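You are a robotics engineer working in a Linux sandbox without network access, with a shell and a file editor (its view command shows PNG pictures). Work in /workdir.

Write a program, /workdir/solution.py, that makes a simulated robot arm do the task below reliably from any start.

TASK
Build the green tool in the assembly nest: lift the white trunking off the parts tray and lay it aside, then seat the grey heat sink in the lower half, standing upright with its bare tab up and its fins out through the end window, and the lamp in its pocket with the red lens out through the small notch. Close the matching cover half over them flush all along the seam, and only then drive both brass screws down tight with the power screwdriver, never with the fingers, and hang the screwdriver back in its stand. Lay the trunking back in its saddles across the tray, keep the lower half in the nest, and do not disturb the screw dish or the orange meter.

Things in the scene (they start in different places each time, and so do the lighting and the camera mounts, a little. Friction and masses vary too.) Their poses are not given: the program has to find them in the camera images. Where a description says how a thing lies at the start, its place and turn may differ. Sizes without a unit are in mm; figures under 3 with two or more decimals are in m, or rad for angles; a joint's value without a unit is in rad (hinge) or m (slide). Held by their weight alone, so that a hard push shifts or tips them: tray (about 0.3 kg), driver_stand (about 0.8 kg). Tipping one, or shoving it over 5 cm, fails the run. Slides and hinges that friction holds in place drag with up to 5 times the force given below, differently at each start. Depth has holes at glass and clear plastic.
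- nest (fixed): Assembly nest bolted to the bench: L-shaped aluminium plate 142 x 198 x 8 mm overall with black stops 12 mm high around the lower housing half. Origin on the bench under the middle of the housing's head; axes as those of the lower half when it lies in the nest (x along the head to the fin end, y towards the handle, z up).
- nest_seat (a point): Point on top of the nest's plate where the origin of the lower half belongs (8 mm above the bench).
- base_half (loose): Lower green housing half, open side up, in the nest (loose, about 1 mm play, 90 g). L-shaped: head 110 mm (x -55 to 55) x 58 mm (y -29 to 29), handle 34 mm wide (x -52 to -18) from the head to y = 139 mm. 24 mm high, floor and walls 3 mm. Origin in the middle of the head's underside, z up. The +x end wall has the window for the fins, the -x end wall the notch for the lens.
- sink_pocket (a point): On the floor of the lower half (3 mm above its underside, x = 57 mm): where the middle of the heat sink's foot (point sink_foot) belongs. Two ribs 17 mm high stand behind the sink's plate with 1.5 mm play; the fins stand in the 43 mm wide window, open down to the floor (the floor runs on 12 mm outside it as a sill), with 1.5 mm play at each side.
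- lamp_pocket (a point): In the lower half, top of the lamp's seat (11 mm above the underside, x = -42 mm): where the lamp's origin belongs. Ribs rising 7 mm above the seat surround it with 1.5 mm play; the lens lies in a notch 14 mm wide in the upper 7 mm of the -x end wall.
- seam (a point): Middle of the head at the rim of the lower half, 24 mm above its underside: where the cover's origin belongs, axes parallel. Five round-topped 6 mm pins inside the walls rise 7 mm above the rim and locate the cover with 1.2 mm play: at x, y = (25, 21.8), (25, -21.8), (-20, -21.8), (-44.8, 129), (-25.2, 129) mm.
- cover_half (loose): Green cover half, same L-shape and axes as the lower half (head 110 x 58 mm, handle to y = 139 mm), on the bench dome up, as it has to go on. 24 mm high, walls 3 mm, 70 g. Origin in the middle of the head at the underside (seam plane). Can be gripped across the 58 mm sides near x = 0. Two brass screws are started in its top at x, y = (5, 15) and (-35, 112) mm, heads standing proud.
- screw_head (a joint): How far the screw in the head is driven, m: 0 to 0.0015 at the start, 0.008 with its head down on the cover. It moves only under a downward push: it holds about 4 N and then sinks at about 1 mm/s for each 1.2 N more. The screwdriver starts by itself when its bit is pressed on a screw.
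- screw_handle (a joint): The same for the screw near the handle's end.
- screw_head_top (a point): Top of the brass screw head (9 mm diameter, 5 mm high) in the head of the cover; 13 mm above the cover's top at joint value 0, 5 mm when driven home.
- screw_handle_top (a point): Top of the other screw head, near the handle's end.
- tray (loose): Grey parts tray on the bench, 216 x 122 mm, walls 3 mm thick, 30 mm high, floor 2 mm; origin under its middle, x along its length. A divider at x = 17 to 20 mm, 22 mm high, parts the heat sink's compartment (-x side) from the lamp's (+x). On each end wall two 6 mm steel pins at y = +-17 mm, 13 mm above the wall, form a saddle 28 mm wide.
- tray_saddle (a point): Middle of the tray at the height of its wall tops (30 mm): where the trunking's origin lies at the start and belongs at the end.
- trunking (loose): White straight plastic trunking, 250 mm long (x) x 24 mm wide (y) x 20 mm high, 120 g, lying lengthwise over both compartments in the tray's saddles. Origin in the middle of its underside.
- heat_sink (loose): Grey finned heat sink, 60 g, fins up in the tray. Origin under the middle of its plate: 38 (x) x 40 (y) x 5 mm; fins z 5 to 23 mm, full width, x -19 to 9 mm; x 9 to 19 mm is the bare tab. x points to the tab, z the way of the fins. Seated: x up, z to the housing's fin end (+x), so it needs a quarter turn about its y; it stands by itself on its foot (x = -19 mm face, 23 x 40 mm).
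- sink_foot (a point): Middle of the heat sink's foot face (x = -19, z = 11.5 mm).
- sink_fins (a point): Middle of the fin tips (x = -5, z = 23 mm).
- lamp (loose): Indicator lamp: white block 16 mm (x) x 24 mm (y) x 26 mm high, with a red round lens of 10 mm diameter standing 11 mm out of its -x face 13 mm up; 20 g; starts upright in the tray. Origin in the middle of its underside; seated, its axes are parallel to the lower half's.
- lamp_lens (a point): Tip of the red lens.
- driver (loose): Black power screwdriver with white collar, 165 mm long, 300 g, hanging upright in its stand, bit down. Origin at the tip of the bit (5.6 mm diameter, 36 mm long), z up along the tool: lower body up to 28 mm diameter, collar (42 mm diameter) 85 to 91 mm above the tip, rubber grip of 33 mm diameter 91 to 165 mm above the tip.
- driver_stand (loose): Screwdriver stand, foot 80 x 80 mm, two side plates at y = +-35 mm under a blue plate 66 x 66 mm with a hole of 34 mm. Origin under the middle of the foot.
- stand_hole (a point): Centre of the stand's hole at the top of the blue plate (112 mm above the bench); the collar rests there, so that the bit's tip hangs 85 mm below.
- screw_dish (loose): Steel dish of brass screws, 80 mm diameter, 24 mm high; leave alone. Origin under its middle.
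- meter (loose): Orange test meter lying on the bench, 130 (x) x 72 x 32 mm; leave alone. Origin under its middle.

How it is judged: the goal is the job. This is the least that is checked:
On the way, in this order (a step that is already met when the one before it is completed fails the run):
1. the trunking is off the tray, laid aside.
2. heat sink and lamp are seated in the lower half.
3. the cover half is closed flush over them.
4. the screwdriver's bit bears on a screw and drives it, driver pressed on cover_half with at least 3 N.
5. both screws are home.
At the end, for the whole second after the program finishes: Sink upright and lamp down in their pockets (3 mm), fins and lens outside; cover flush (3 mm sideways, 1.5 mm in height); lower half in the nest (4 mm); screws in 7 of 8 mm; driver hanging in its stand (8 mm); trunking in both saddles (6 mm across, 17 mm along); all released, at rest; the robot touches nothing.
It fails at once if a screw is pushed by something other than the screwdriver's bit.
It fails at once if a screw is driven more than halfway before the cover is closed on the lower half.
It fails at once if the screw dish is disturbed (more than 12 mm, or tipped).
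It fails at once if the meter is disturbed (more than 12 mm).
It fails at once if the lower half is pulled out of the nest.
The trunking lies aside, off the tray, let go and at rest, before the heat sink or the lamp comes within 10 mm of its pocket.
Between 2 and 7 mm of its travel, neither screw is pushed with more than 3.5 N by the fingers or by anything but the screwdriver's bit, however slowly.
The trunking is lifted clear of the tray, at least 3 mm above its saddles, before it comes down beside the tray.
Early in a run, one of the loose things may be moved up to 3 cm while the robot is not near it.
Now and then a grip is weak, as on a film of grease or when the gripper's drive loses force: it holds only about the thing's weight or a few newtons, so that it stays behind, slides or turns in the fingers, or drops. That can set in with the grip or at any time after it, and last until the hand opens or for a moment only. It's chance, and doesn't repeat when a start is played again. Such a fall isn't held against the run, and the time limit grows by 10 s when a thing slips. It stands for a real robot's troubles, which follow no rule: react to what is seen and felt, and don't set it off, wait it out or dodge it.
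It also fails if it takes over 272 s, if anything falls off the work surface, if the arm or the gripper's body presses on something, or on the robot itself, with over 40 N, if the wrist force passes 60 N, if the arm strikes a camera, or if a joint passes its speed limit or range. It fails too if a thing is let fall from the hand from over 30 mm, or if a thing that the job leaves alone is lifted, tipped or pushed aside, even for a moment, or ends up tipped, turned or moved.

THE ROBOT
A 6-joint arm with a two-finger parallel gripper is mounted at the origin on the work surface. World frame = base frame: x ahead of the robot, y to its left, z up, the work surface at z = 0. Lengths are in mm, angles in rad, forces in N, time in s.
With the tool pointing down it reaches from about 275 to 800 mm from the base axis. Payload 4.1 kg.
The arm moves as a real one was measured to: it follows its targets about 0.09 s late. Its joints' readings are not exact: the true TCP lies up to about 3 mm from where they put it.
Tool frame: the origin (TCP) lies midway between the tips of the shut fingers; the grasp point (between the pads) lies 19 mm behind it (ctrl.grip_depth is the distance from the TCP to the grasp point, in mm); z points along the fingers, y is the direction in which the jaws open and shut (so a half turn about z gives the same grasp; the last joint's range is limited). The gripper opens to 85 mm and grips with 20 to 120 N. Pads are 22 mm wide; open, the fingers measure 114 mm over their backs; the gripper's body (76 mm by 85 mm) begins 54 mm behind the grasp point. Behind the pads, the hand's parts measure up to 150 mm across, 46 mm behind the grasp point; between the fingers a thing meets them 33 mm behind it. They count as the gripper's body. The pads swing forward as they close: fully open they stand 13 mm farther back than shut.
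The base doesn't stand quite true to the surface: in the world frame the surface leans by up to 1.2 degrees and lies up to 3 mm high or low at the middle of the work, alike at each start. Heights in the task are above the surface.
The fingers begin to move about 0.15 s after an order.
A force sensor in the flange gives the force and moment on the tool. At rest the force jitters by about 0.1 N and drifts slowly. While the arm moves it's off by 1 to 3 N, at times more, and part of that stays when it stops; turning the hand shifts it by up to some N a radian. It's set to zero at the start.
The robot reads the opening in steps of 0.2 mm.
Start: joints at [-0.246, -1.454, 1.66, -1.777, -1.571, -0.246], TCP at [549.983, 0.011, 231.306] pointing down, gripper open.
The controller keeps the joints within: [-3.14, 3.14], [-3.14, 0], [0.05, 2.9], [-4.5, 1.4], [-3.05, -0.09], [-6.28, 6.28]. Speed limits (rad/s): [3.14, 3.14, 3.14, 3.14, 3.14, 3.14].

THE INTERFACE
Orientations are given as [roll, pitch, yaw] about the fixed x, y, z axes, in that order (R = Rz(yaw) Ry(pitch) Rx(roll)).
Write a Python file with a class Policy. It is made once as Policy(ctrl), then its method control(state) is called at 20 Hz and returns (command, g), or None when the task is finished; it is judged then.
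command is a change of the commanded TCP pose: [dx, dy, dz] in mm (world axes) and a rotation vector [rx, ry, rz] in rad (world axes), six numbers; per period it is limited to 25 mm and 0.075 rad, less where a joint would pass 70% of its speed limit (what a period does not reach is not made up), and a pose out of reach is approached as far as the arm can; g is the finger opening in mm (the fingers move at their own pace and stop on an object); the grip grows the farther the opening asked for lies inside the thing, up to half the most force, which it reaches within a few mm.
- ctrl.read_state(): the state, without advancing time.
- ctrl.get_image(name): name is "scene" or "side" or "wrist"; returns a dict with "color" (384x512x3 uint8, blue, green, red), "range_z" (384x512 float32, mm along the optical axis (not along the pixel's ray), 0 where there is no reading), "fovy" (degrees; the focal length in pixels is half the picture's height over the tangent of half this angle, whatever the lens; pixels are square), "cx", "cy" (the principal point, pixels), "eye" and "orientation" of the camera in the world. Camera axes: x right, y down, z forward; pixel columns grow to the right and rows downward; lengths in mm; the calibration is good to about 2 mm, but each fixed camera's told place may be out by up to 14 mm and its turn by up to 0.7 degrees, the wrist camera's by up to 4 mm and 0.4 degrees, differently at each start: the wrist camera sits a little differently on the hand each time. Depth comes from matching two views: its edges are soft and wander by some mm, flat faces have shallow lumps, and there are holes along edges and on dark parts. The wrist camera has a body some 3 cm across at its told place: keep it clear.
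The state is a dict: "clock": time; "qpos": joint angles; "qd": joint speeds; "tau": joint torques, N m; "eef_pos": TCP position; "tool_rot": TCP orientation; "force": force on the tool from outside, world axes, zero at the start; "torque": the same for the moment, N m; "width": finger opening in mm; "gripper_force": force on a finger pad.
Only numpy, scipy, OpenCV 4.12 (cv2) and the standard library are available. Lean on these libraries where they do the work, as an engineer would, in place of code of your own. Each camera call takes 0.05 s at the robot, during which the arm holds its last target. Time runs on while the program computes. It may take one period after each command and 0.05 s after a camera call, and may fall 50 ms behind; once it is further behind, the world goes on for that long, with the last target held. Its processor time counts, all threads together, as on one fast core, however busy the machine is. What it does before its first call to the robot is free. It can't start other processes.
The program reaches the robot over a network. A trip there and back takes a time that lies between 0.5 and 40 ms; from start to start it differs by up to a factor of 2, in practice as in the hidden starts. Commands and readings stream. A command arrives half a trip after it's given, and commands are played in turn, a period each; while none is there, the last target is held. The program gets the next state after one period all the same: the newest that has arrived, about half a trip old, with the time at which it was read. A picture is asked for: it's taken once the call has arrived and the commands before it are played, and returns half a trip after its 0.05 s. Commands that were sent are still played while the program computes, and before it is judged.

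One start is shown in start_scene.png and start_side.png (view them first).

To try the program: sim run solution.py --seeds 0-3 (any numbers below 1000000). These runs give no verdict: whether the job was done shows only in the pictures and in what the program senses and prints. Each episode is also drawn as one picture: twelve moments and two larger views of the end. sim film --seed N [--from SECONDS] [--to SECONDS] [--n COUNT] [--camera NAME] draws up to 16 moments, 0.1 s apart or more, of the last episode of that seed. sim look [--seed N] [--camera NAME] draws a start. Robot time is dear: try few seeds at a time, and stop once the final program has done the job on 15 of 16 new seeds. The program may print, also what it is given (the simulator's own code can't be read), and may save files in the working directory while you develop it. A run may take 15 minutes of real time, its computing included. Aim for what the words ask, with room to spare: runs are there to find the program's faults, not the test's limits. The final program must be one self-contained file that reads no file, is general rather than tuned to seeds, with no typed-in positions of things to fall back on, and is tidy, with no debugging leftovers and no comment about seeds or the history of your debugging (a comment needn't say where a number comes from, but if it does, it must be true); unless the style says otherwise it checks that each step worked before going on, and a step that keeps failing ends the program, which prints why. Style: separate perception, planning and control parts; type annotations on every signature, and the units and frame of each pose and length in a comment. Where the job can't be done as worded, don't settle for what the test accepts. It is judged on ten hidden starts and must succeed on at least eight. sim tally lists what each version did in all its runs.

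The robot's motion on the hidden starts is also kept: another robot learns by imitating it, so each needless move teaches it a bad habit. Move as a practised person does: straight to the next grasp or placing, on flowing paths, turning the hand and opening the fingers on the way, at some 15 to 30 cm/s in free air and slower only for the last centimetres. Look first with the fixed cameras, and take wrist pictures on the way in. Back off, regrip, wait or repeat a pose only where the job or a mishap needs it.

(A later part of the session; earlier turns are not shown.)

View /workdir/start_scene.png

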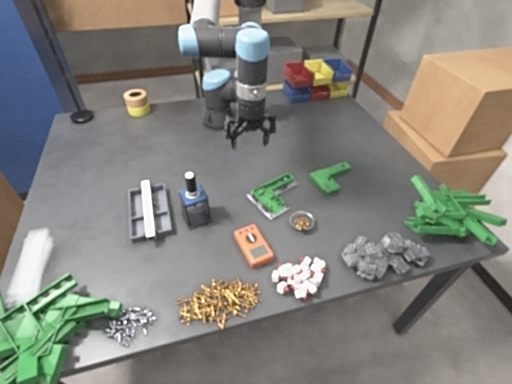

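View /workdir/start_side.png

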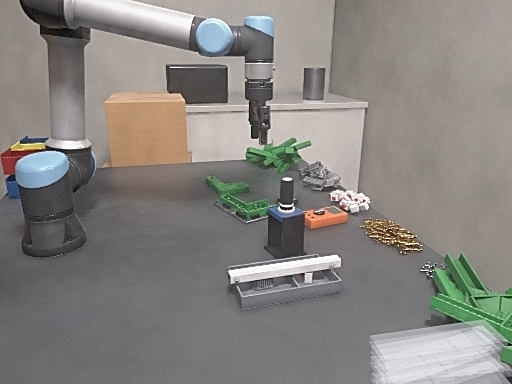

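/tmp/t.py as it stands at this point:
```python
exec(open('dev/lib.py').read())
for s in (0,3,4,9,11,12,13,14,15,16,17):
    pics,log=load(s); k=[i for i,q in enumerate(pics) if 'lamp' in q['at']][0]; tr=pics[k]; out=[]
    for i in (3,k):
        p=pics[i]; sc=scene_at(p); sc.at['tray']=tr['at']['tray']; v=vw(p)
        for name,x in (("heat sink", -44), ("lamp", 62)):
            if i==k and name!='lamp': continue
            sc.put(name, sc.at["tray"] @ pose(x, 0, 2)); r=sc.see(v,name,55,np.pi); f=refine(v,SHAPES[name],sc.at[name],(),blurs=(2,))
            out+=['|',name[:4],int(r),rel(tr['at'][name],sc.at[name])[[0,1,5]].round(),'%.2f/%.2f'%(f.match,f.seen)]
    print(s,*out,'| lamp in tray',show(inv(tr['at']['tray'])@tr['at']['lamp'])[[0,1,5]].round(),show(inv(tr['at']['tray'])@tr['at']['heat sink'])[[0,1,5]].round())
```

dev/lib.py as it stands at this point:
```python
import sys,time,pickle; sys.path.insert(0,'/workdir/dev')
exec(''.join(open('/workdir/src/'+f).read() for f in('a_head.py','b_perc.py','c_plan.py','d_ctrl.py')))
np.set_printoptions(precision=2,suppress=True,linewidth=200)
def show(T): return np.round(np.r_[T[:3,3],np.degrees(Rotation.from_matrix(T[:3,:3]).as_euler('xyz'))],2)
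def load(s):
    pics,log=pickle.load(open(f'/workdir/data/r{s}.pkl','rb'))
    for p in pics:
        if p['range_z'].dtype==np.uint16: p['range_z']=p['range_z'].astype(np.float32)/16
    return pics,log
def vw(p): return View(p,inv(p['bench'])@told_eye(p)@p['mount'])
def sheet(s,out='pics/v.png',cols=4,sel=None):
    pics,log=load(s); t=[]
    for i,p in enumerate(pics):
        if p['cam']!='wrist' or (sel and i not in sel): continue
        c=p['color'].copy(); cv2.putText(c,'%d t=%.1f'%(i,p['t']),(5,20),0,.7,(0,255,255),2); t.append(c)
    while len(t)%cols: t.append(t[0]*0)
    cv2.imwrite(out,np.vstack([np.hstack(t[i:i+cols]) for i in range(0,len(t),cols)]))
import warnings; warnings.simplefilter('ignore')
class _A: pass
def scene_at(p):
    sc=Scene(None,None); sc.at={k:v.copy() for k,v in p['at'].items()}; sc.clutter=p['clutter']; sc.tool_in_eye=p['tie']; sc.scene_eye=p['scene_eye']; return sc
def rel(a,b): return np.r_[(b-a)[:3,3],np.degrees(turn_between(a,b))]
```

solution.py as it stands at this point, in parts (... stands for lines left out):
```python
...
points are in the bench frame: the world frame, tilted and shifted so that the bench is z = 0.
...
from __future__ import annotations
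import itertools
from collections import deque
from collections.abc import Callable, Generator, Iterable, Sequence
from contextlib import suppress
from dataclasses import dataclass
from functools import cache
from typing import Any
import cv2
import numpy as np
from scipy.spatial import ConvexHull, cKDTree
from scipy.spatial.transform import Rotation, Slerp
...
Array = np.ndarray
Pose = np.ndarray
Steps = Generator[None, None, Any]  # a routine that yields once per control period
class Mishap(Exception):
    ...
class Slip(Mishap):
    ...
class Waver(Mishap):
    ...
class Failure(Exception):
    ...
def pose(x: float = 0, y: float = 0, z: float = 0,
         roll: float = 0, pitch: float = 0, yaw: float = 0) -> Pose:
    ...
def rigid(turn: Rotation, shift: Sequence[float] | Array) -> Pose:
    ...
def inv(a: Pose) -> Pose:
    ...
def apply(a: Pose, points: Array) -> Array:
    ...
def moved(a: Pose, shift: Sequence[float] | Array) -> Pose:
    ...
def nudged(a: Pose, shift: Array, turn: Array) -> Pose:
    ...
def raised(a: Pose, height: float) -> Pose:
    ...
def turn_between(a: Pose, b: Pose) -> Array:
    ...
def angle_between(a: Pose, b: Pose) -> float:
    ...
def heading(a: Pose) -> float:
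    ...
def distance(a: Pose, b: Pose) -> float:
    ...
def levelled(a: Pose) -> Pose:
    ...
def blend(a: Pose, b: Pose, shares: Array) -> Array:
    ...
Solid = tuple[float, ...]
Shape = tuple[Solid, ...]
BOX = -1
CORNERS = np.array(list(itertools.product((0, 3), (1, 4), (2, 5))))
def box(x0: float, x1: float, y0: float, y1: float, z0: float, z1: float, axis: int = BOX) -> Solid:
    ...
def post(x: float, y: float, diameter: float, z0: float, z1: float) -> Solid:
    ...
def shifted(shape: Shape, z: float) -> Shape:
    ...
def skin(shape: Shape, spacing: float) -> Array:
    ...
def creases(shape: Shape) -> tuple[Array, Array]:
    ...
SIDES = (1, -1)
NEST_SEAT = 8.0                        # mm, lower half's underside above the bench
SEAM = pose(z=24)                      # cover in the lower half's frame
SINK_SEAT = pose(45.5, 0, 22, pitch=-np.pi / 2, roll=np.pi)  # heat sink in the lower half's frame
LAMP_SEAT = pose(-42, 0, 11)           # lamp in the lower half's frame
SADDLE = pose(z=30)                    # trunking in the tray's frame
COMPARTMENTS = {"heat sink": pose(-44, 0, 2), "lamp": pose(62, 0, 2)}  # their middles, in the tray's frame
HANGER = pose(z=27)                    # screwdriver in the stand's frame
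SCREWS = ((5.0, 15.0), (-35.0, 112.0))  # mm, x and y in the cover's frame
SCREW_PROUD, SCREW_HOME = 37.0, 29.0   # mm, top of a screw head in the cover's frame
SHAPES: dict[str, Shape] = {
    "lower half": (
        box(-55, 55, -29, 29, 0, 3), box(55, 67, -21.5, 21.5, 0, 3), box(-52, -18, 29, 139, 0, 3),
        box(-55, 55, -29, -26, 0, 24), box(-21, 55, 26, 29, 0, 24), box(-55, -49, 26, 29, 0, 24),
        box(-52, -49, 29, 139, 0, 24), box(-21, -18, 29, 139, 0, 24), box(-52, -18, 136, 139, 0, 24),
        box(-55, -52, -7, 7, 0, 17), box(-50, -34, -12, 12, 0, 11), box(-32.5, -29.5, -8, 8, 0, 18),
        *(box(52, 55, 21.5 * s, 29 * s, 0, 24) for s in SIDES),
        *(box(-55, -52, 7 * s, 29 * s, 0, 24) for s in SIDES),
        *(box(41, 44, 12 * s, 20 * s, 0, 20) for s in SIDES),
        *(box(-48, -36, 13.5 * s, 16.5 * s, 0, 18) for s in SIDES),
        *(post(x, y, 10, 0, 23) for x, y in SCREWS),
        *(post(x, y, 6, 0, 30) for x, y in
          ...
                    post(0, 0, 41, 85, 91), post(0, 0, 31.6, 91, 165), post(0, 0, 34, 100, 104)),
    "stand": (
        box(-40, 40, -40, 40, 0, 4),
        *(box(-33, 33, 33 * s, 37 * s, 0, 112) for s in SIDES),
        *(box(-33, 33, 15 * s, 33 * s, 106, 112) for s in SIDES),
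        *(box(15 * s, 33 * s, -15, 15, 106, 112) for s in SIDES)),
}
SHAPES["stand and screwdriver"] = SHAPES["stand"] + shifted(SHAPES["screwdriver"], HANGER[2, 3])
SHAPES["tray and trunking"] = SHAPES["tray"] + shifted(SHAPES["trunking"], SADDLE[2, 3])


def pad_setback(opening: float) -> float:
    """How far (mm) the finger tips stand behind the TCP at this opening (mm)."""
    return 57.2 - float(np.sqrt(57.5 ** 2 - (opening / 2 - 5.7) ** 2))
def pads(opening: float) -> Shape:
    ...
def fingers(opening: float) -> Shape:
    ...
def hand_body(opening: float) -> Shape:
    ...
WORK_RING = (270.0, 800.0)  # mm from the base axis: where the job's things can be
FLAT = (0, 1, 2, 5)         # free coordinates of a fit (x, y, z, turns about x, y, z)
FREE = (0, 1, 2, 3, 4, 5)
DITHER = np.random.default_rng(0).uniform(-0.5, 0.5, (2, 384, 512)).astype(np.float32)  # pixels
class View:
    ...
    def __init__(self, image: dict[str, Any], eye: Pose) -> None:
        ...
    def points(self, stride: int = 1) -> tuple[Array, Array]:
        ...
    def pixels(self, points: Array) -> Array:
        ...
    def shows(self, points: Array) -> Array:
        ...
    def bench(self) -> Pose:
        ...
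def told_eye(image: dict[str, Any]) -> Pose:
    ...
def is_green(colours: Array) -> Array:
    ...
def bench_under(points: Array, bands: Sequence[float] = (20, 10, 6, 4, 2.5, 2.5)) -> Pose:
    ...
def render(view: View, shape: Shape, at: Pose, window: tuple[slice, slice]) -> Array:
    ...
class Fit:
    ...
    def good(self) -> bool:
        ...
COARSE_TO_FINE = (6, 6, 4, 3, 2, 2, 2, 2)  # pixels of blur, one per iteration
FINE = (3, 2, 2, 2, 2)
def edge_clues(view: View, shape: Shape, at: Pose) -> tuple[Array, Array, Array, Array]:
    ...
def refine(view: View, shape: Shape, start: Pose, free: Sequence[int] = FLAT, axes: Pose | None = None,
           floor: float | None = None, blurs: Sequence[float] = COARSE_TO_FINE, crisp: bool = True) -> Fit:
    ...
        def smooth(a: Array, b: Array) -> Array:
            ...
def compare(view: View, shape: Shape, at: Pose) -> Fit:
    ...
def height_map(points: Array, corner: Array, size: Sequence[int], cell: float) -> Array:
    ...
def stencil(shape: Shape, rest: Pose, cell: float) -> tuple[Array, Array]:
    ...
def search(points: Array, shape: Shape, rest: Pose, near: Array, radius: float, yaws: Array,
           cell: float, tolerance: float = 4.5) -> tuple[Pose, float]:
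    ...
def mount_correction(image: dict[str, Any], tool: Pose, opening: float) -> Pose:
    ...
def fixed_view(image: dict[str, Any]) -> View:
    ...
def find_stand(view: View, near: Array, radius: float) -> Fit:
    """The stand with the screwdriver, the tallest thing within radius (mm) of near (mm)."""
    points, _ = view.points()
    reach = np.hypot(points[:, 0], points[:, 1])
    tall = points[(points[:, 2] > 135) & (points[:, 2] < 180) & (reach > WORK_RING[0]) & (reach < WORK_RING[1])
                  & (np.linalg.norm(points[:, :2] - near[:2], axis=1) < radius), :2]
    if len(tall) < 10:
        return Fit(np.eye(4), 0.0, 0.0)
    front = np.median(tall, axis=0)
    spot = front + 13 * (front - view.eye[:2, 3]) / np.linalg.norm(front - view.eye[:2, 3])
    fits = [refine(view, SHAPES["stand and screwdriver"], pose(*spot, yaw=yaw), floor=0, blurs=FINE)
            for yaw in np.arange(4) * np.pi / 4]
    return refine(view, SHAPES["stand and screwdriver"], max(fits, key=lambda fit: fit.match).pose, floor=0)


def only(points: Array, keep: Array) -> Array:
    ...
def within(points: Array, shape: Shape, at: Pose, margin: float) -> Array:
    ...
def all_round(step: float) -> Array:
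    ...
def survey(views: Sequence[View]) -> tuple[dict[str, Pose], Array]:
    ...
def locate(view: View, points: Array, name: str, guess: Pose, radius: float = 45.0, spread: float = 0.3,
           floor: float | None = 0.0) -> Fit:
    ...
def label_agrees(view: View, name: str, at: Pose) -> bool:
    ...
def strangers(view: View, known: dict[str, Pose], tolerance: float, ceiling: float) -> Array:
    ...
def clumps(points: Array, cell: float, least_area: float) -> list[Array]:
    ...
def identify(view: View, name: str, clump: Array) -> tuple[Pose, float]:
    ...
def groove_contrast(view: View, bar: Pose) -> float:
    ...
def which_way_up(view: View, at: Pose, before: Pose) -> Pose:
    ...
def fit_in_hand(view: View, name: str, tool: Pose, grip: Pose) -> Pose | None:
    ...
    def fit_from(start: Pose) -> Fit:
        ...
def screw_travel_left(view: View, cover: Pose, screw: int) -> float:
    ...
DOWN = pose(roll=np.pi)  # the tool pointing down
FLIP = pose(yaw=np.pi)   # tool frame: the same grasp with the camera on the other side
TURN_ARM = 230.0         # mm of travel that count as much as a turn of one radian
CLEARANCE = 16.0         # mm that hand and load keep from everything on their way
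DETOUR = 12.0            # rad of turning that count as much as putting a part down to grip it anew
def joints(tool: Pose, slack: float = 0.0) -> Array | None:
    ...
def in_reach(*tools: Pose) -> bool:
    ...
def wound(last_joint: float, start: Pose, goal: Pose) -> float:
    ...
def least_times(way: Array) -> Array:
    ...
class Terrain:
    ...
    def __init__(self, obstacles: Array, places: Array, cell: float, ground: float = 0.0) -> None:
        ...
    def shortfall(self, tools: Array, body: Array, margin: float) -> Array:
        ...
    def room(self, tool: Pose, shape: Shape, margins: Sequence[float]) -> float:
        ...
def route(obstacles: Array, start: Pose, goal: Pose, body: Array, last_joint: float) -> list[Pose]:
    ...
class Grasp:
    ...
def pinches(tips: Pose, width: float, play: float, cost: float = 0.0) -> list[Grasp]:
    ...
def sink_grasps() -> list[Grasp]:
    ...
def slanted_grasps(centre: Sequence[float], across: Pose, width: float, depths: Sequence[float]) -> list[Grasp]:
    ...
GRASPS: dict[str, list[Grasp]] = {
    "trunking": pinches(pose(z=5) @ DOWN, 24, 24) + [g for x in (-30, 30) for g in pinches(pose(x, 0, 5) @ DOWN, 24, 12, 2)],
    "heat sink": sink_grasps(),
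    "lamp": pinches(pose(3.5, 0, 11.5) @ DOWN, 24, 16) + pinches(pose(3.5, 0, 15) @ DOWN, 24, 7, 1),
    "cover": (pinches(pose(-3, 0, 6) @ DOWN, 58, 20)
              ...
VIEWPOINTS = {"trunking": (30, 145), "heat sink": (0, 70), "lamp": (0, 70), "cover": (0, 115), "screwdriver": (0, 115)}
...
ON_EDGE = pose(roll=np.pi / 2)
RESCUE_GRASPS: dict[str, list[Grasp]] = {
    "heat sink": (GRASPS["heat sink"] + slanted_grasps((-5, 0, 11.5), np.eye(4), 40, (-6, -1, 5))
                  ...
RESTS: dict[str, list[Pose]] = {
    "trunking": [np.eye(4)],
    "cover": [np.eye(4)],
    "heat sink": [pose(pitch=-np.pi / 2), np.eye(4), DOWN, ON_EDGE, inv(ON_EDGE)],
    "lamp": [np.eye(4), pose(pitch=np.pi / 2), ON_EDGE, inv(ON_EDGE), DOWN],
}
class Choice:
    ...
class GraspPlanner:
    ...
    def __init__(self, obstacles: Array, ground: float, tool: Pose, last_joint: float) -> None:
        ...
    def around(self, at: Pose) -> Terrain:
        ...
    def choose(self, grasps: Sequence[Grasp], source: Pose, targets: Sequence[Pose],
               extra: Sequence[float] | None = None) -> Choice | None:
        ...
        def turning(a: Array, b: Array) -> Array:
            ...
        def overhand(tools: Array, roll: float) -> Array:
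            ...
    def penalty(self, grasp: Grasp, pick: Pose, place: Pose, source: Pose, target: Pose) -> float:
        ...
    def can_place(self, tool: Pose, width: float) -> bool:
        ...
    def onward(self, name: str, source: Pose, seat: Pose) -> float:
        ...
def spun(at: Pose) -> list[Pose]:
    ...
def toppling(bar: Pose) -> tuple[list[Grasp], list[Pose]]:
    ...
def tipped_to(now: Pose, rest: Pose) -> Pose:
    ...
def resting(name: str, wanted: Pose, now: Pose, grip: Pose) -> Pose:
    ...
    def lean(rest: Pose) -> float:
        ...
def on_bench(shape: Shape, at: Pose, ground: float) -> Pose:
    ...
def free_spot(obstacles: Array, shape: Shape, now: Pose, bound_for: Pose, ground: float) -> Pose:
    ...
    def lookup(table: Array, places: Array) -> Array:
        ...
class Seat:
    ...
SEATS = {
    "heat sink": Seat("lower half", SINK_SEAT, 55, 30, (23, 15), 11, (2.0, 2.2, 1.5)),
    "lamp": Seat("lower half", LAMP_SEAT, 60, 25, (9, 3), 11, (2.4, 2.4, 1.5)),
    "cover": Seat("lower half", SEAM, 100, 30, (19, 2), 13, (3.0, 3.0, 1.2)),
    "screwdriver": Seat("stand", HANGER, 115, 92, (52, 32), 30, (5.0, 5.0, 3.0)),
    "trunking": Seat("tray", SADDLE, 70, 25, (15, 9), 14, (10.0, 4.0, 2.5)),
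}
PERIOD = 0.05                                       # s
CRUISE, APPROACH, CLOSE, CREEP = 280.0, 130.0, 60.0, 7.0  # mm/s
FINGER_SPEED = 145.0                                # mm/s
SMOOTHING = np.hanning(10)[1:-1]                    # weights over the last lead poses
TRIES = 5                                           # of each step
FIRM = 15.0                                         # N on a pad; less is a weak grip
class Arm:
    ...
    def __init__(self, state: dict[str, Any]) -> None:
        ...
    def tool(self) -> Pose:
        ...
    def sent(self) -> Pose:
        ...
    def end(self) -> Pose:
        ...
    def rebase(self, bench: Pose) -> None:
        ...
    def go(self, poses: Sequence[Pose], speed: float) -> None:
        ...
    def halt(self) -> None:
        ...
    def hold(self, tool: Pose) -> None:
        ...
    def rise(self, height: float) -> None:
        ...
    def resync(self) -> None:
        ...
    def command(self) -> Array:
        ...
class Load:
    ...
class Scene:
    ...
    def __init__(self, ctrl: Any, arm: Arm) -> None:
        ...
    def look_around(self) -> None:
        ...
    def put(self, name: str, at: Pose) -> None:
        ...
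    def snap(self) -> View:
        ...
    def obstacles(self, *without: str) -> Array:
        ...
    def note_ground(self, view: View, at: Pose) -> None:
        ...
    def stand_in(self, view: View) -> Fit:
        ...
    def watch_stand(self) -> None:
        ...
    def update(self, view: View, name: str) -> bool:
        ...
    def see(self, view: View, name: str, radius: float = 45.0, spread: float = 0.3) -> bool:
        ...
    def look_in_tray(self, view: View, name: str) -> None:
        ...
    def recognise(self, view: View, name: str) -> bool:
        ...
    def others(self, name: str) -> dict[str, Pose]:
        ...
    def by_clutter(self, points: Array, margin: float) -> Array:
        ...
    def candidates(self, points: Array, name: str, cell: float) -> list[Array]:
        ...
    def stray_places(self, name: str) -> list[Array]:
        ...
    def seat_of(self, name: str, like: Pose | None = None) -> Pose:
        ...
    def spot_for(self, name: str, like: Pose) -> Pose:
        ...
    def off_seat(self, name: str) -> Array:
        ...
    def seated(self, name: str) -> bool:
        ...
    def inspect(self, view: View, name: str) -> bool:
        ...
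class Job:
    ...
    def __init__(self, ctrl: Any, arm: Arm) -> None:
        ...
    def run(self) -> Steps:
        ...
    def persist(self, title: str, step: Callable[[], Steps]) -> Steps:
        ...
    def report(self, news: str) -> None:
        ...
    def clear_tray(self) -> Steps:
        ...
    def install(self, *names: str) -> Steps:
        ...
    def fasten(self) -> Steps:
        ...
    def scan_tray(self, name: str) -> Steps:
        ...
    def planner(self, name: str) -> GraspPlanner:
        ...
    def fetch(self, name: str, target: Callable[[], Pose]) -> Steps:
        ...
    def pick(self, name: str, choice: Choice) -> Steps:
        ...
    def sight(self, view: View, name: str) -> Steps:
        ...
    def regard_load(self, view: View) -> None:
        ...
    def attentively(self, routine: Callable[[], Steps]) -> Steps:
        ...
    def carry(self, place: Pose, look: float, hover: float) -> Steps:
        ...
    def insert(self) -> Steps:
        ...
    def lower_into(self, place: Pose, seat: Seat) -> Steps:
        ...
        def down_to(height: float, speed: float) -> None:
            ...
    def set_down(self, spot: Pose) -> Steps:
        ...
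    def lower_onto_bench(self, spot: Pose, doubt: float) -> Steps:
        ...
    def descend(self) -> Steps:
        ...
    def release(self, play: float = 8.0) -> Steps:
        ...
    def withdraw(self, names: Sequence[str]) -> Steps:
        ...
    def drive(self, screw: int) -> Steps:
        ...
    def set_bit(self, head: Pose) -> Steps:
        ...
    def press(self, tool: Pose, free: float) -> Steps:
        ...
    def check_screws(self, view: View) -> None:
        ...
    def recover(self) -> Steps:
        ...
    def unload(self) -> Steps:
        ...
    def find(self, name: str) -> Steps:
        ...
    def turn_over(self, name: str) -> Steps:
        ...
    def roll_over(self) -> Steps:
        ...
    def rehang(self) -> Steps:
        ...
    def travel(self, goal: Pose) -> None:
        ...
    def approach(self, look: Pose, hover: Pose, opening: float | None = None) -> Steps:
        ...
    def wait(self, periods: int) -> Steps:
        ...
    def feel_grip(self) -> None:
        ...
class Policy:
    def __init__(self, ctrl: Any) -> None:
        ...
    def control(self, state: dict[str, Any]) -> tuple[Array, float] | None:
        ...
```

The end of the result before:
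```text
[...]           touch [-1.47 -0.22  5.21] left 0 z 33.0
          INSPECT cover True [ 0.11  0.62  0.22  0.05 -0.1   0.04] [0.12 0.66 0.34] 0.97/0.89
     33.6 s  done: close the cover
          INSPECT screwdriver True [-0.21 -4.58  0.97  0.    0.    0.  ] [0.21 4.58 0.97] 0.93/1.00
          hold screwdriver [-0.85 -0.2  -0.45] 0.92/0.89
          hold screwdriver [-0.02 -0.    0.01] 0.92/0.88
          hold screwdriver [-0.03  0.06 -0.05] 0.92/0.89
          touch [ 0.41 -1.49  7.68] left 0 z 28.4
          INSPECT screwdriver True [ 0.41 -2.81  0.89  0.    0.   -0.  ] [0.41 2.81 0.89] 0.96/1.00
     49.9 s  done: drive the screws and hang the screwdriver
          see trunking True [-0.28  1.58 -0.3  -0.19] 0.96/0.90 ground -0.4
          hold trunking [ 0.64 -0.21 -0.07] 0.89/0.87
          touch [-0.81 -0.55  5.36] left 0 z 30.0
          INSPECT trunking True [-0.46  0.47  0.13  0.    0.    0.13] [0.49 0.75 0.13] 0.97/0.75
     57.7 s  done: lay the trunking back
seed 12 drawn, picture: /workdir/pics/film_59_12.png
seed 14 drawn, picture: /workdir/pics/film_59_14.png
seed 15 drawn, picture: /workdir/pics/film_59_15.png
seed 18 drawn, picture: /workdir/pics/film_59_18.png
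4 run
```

```bash
cd /workdir && cat > /tmp/t.py <<'E'
exec(open('dev/lib.py').read())
for s in (0,3,4,9,16,17,5,6,7,8,11,12,13,14,15,18):
    pics,log=load(s); T=np.array([l['st']['clock'] for l in log]); out=[]
    for i,p in enumerate(pics[:-1]):
        if p['cam']!='wrist' or not p['load']: continue
        name=p['load'][0]; q=pics[i+1]
        if q['load'] or q['cam']!='wrist' or name=='screwdriver': continue
        sc=scene_at(q); w=vw(q)
        if distance(sc.at[name],sc.seat_of(name))>5 or not sc.inspect(w,name): continue
        k=[j for j in range(np.searchsorted(T,p['t']),len(log)) if log[j]['load'] is None][0]; st=log[k]['st']; rt=inv(p['bench'])@pose(*st['eef_pos'],*st['tool_rot'])
        out.append('%s %5.2f'%(name[:4],(sc.at[name]-sc.seat_of(name))[:3,3]@rt[:3,1]))
    # centring of held parts, with y left free
    ys=[]
    for p in pics:
        if p['cam']=='wrist' and p['load'] and p['load'][0]!='screwdriver':
            v=vw(p); tool=v.eye@p['tie']; f=refine(v,SHAPES[p['load'][0]],tool@p['load'][1],(0,1,2,4),tool,crisp=False)
            if f.good: ys.append(((inv(tool)@f.pose)-p['load'][1])[1,3])
    mnt=mount_correction(pics[0],pose(*pics[0]['st']['eef_pos'],*pics[0]['st']['tool_rot']),pics[0]['st']['width']) if pics[0]['t']<0.1 else None
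    print('%2d'%s,'const' if mnt is not None and distance(mnt,pics[-1]['mount'])<0.15 else 'old  ',*out,'| held y',np.round(ys,2),sep='  ')
pics,log=load(18)
for p in pics:
    if p['cam']=='wrist' and 33<p['t']<51: print('%.1f'%p['t'],show(p['at']['stand']),show(p['at']['screwdriver'])[:3])
E
python3 /tmp/t.py
```

```text
 0  old    heat -0.97  lamp -1.10  cove -0.65  | held y  [-0.07  1.62 -0.28 -0.43]
 3  old    heat -0.77  lamp -0.88  cove -0.57  | held y  [-0.11  1.35 -0.31 -0.43]
 4  old    heat -0.41  lamp -0.73  cove -0.73  | held y  [-0.13  1.58 -0.02 -0.06 -0.44]
 9  old    heat -0.35  lamp -0.73  cove -0.31  | held y  [-0.01  1.76 -0.1  -0.34]
16  old    heat  0.03  lamp -0.39  cove  0.07  trun -0.41  | held y  [ 0.1   0.26  0.45 -0.29]
17  old    heat -0.25  lamp -0.57  cove  0.12  | held y  [ 0.15  1.81 -0.14 -0.19]
 5  const  heat -0.73  lamp -0.69  cove -0.66  trun -1.22  | held y  [-1.2  -0.35  1.34 -0.45 -0.74]
 6  const  heat -0.93  lamp -1.13  cove -1.35  trun -1.00  | held y  [-0.99 -0.62  1.28 -0.55 -0.98]
 7  const  heat -0.35  lamp -0.28  cove -0.16  | held y  [-0.43 -0.45 -0.15 -0.2  -0.09 -0.65 -0.52 -0.9  -0.53 -0.87]
 8  const  heat -0.33  lamp -0.44  trun -0.24  | held y  [-1.23 -0.27  0.76  0.62 -0.15 -0.25 -0.19 -0.58 -0.51 -0.53 -0.19 -0.67]
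11  const  heat -0.47  lamp -0.50  cove -0.36  trun -0.30  | held y  [-1.15 -0.32 -0.29 -0.25 -0.53 -0.58 -0.51 -0.55]
12  const  heat -0.83  lamp -1.30  cove -0.82  trun -1.14  | held y  [-0.85 -0.51 -0.57 -0.68 -0.78]
13  const  heat -0.79  lamp -1.01  cove -0.60  trun -0.60  | held y  [-0.82 -0.42 -0.25  1.15 -0.37 -0.85]
14  const  heat -1.28  lamp -1.14  cove -0.68  trun -1.08  | held y  [-0.77 -0.42 -0.46  1.37 -0.67 -0.72]
15  const  heat -1.07  lamp -1.06  cove -0.74  trun -1.01  | held y  [-0.83 -0.65 -0.54  0.83 -0.75 -0.89]
18  const  heat -0.35  lamp -0.75  cove -0.63  trun -0.47  | held y  [-0.88 -0.54  1.17 -0.71 -0.86]
33.5 [644.11 101.19   0.67   0.     0.    76.73] [644.11 101.19  27.67]
34.9 [644.11 101.19   0.67   0.     0.    76.73] [644.11 101.19  27.67]
38.4 [640.26 101.02   0.01   0.     0.    86.9 ] [644.82 100.57  27.98]
42.0 [640.26 101.02   0.01   0.     0.    86.9 ] [644.82 100.57  27.98]
45.4 [640.26 101.02   0.01   0.     0.    86.9 ] [644.82 100.57  27.98]
46.2 [640.26 101.02   0.01   0.     0.    86.9 ] [644.82 100.57  27.98]
49.8 [642.06 100.95  -0.1    0.     0.    82.25] [641.89 100.94  28.36]
```

```bash
cd /workdir && cat > /tmp/t.py <<'E'
exec(open('dev/lib.py').read())
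tiles=[]
for s in (18,12,13,14,15,11,7):
  pics,log=load(s); k=0
  for i,p in enumerate(pics):
    if p['cam']!='wrist' or 'cover' not in p['at']: continue
    v=vw(p); st=p['at']['stand']; tool=v.eye@p['tie']
    if np.linalg.norm((tool-st)[:2,3])>40 or tool[2,3]<200: continue
    nm='stand' if p['load'] else 'stand and screwdriver'; out=[]
    for yaw in (0,np.pi/2):
        f=refine(v,SHAPES[nm],st@pose(yaw=yaw),floor=0); g=refine(v,SHAPES[nm],refine(v,SHAPES[nm],f.pose,floor=0).pose,floor=0)
        out+=[show(f.pose)[[0,1,5]].round(1),'%.2f'%f.match,show(g.pose)[[0,1,5]].round(1),'%.2f |'%g.match]
    print(s,'%.1f'%p['t'],show(st)[[0,1,5]].round(1),'->',*out)
    if s==18:
        c=p['color'].copy()
        for q in v.pixels(apply(pics[i+1]['at']['stand'],creases(SHAPES['stand'])[0])): cv2.circle(c,tuple(int(x) for x in q),1,(0,0,255),-1)
        tiles.append(c)
cv2.imwrite('pics/v.png',np.hstack(tiles))
E
python3 /tmp/t.py
```

View /workdir/pics/v.png

```text
18 34.9 [644.1 101.2  76.7] -> [644.4 100.8  83.7] 0.82 [644.2 100.5  93.6] 0.81 | [644.4 100.8 176.8] 0.95 [644.4 100.8 176.8] 0.95 |
18 46.2 [640.3 101.   86.9] -> [642.1 101.   82.4] 0.77 [642.9 100.8  79.1] 0.79 | [644.9 101.  176.7] 0.92 [644.9 101.  176.6] 0.92 |
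18 49.8 [642.1 101.   82.2] -> [642.4 101.2  85.6] 0.89 [642.5 101.2  87. ] 0.89 | [643.2 100.9 176.9] 0.92 [643.2 101.  177.1] 0.91 |
12 34.1 [ 585.1 -229.6    6.5] -> [ 587.1 -232.7    9.2] 0.97 [ 587.1 -232.6    9.2] 0.96 | [ 586.7 -232.4   98.5] 0.84 [ 586.7 -232.5   98.2] 0.85 |
12 46.4 [ 587.1 -232.6    9.2] -> [ 587.3 -232.9   10.3] 0.92 [ 587.3 -232.9   10.2] 0.92 | [ 586.3 -234.2  105.8] 0.76 [ 586.7 -233.7  108.6] 0.78 |
12 50.1 [ 587.3 -232.9   10.2] -> [ 587.5 -232.4   10.2] 0.93 [ 587.5 -232.4   10.1] 0.93 | [ 587.5 -232.1  102.6] 0.83 [ 587.5 -232.3  109.9] 0.84 |
13 42.0 [ 639.3 -178.5    5.3] -> [ 639.1 -179.6    7.7] 0.94 [ 639.1 -179.6    7.7] 0.94 | [ 639.3 -179.7   98.1] 0.82 [ 639.4 -179.6   98.9] 0.82 |
13 53.9 [ 639.3 -179.6    7.7] -> [ 639.2 -179.6    6.9] 0.87 [ 639.2 -179.6    6.9] 0.87 | [ 643.3 -179.4   97.7] 0.82 [ 643.3 -179.4   97.7] 0.82 |
13 57.6 [ 639.2 -179.6    6.9] -> [ 638.9 -179.9    7.7] 0.96 [ 638.9 -179.9    7.6] 0.93 | [ 638.9 -180.    98.2] 0.86 [ 638.8 -179.6  104.3] 0.87 |
14 38.2 [712.7  81.3  17.3] -> [713.9  80.7  17.5] 0.95 [713.9  80.7  17.5] 0.95 | [713.3  80.3 115.2] 0.79 [713.3  80.4 116.8] 0.80 |
14 50.0 [713.9  80.6  17.8] -> [714.   80.8  17.5] 0.90 [714.1  80.8  17.5] 0.90 | [710.8  80.1 107.4] 0.74 [710.8  80.2 106.9] 0.74 |
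14 53.8 [714.   80.8  17.5] -> [714.2  81.2  17.8] 0.93 [714.2  81.1  17.8] 0.94 | [714.3  81.3 110.7] 0.85 [714.3  81.2 116.8] 0.85 |
15 41.6 [ 658.4 -225.8  -15.3] -> [ 661.9 -224.3  -14.4] 0.94 [ 661.9 -224.3  -14.4] 0.94 | [ 661.5 -223.6   68.3] 0.81 [ 661.7 -223.9   67. ] 0.82 |
15 53.6 [ 661.8 -224.4  -14.6] -> [ 662.  -224.7  -13.3] 0.91 [ 662.  -224.7  -13.2] 0.91 | [ 659.  -224.1   75.2] 0.75 [ 658.7 -224.    75.5] 0.75 |
15 57.3 [ 662.1 -224.7  -13.2] -> [ 661.7 -223.8  -14.8] 0.94 [ 661.7 -223.8  -14.8] 0.94 | [ 661.6 -223.6   72.8] 0.85 [ 661.7 -223.4   70.4] 0.85 |
11 42.2 [716.7 -31.6 -15. ] -> [716.5 -33.7 -13.4] 0.94 [716.5 -33.6 -13.4] 0.94 | [716.3 -33.1  68.5] 0.81 [716.2 -33.3  65.2] 0.82 |
11 57.8 [716.3 -34.  -14. ] -> [716.6 -33.3 -14.8] 0.89 [716.6 -33.3 -14.8] 0.89 | [714.6 -33.   75.1] 0.72 [714.6 -33.   75.1] 0.73 |
11 61.5 [716.6 -33.3 -14.7] -> [716.4 -33.1 -16.1] 0.95 [716.4 -33.1 -16.1] 0.95 | [716.4 -33.   68.8] 0.85 [716.4 -33.   66.2] 0.85 |
7 39.7 [571.6  64.7 -16. ] -> [571.9  64.  -17.3] 0.90 [571.9  64.  -17.3] 0.90 | [571.5  63.8  65.3] 0.81 [571.6  64.   63.7] 0.82 |
7 50.8 [572.5  64.  -17.1] -> [572.7  64.2 -16.9] 0.88 [572.7  64.3 -16.9] 0.88 | [576.2  63.   73.1] 0.82 [575.3  59.7  74. ] 0.85 |
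7 54.5 [572.7  64.2 -16.9] -> [572.1  64.  -17.5] 0.89 [572.1  64.  -17.5] 0.90 | [571.8  63.7  67.7] 0.83 [571.8  63.9  63.2] 0.84 |
```

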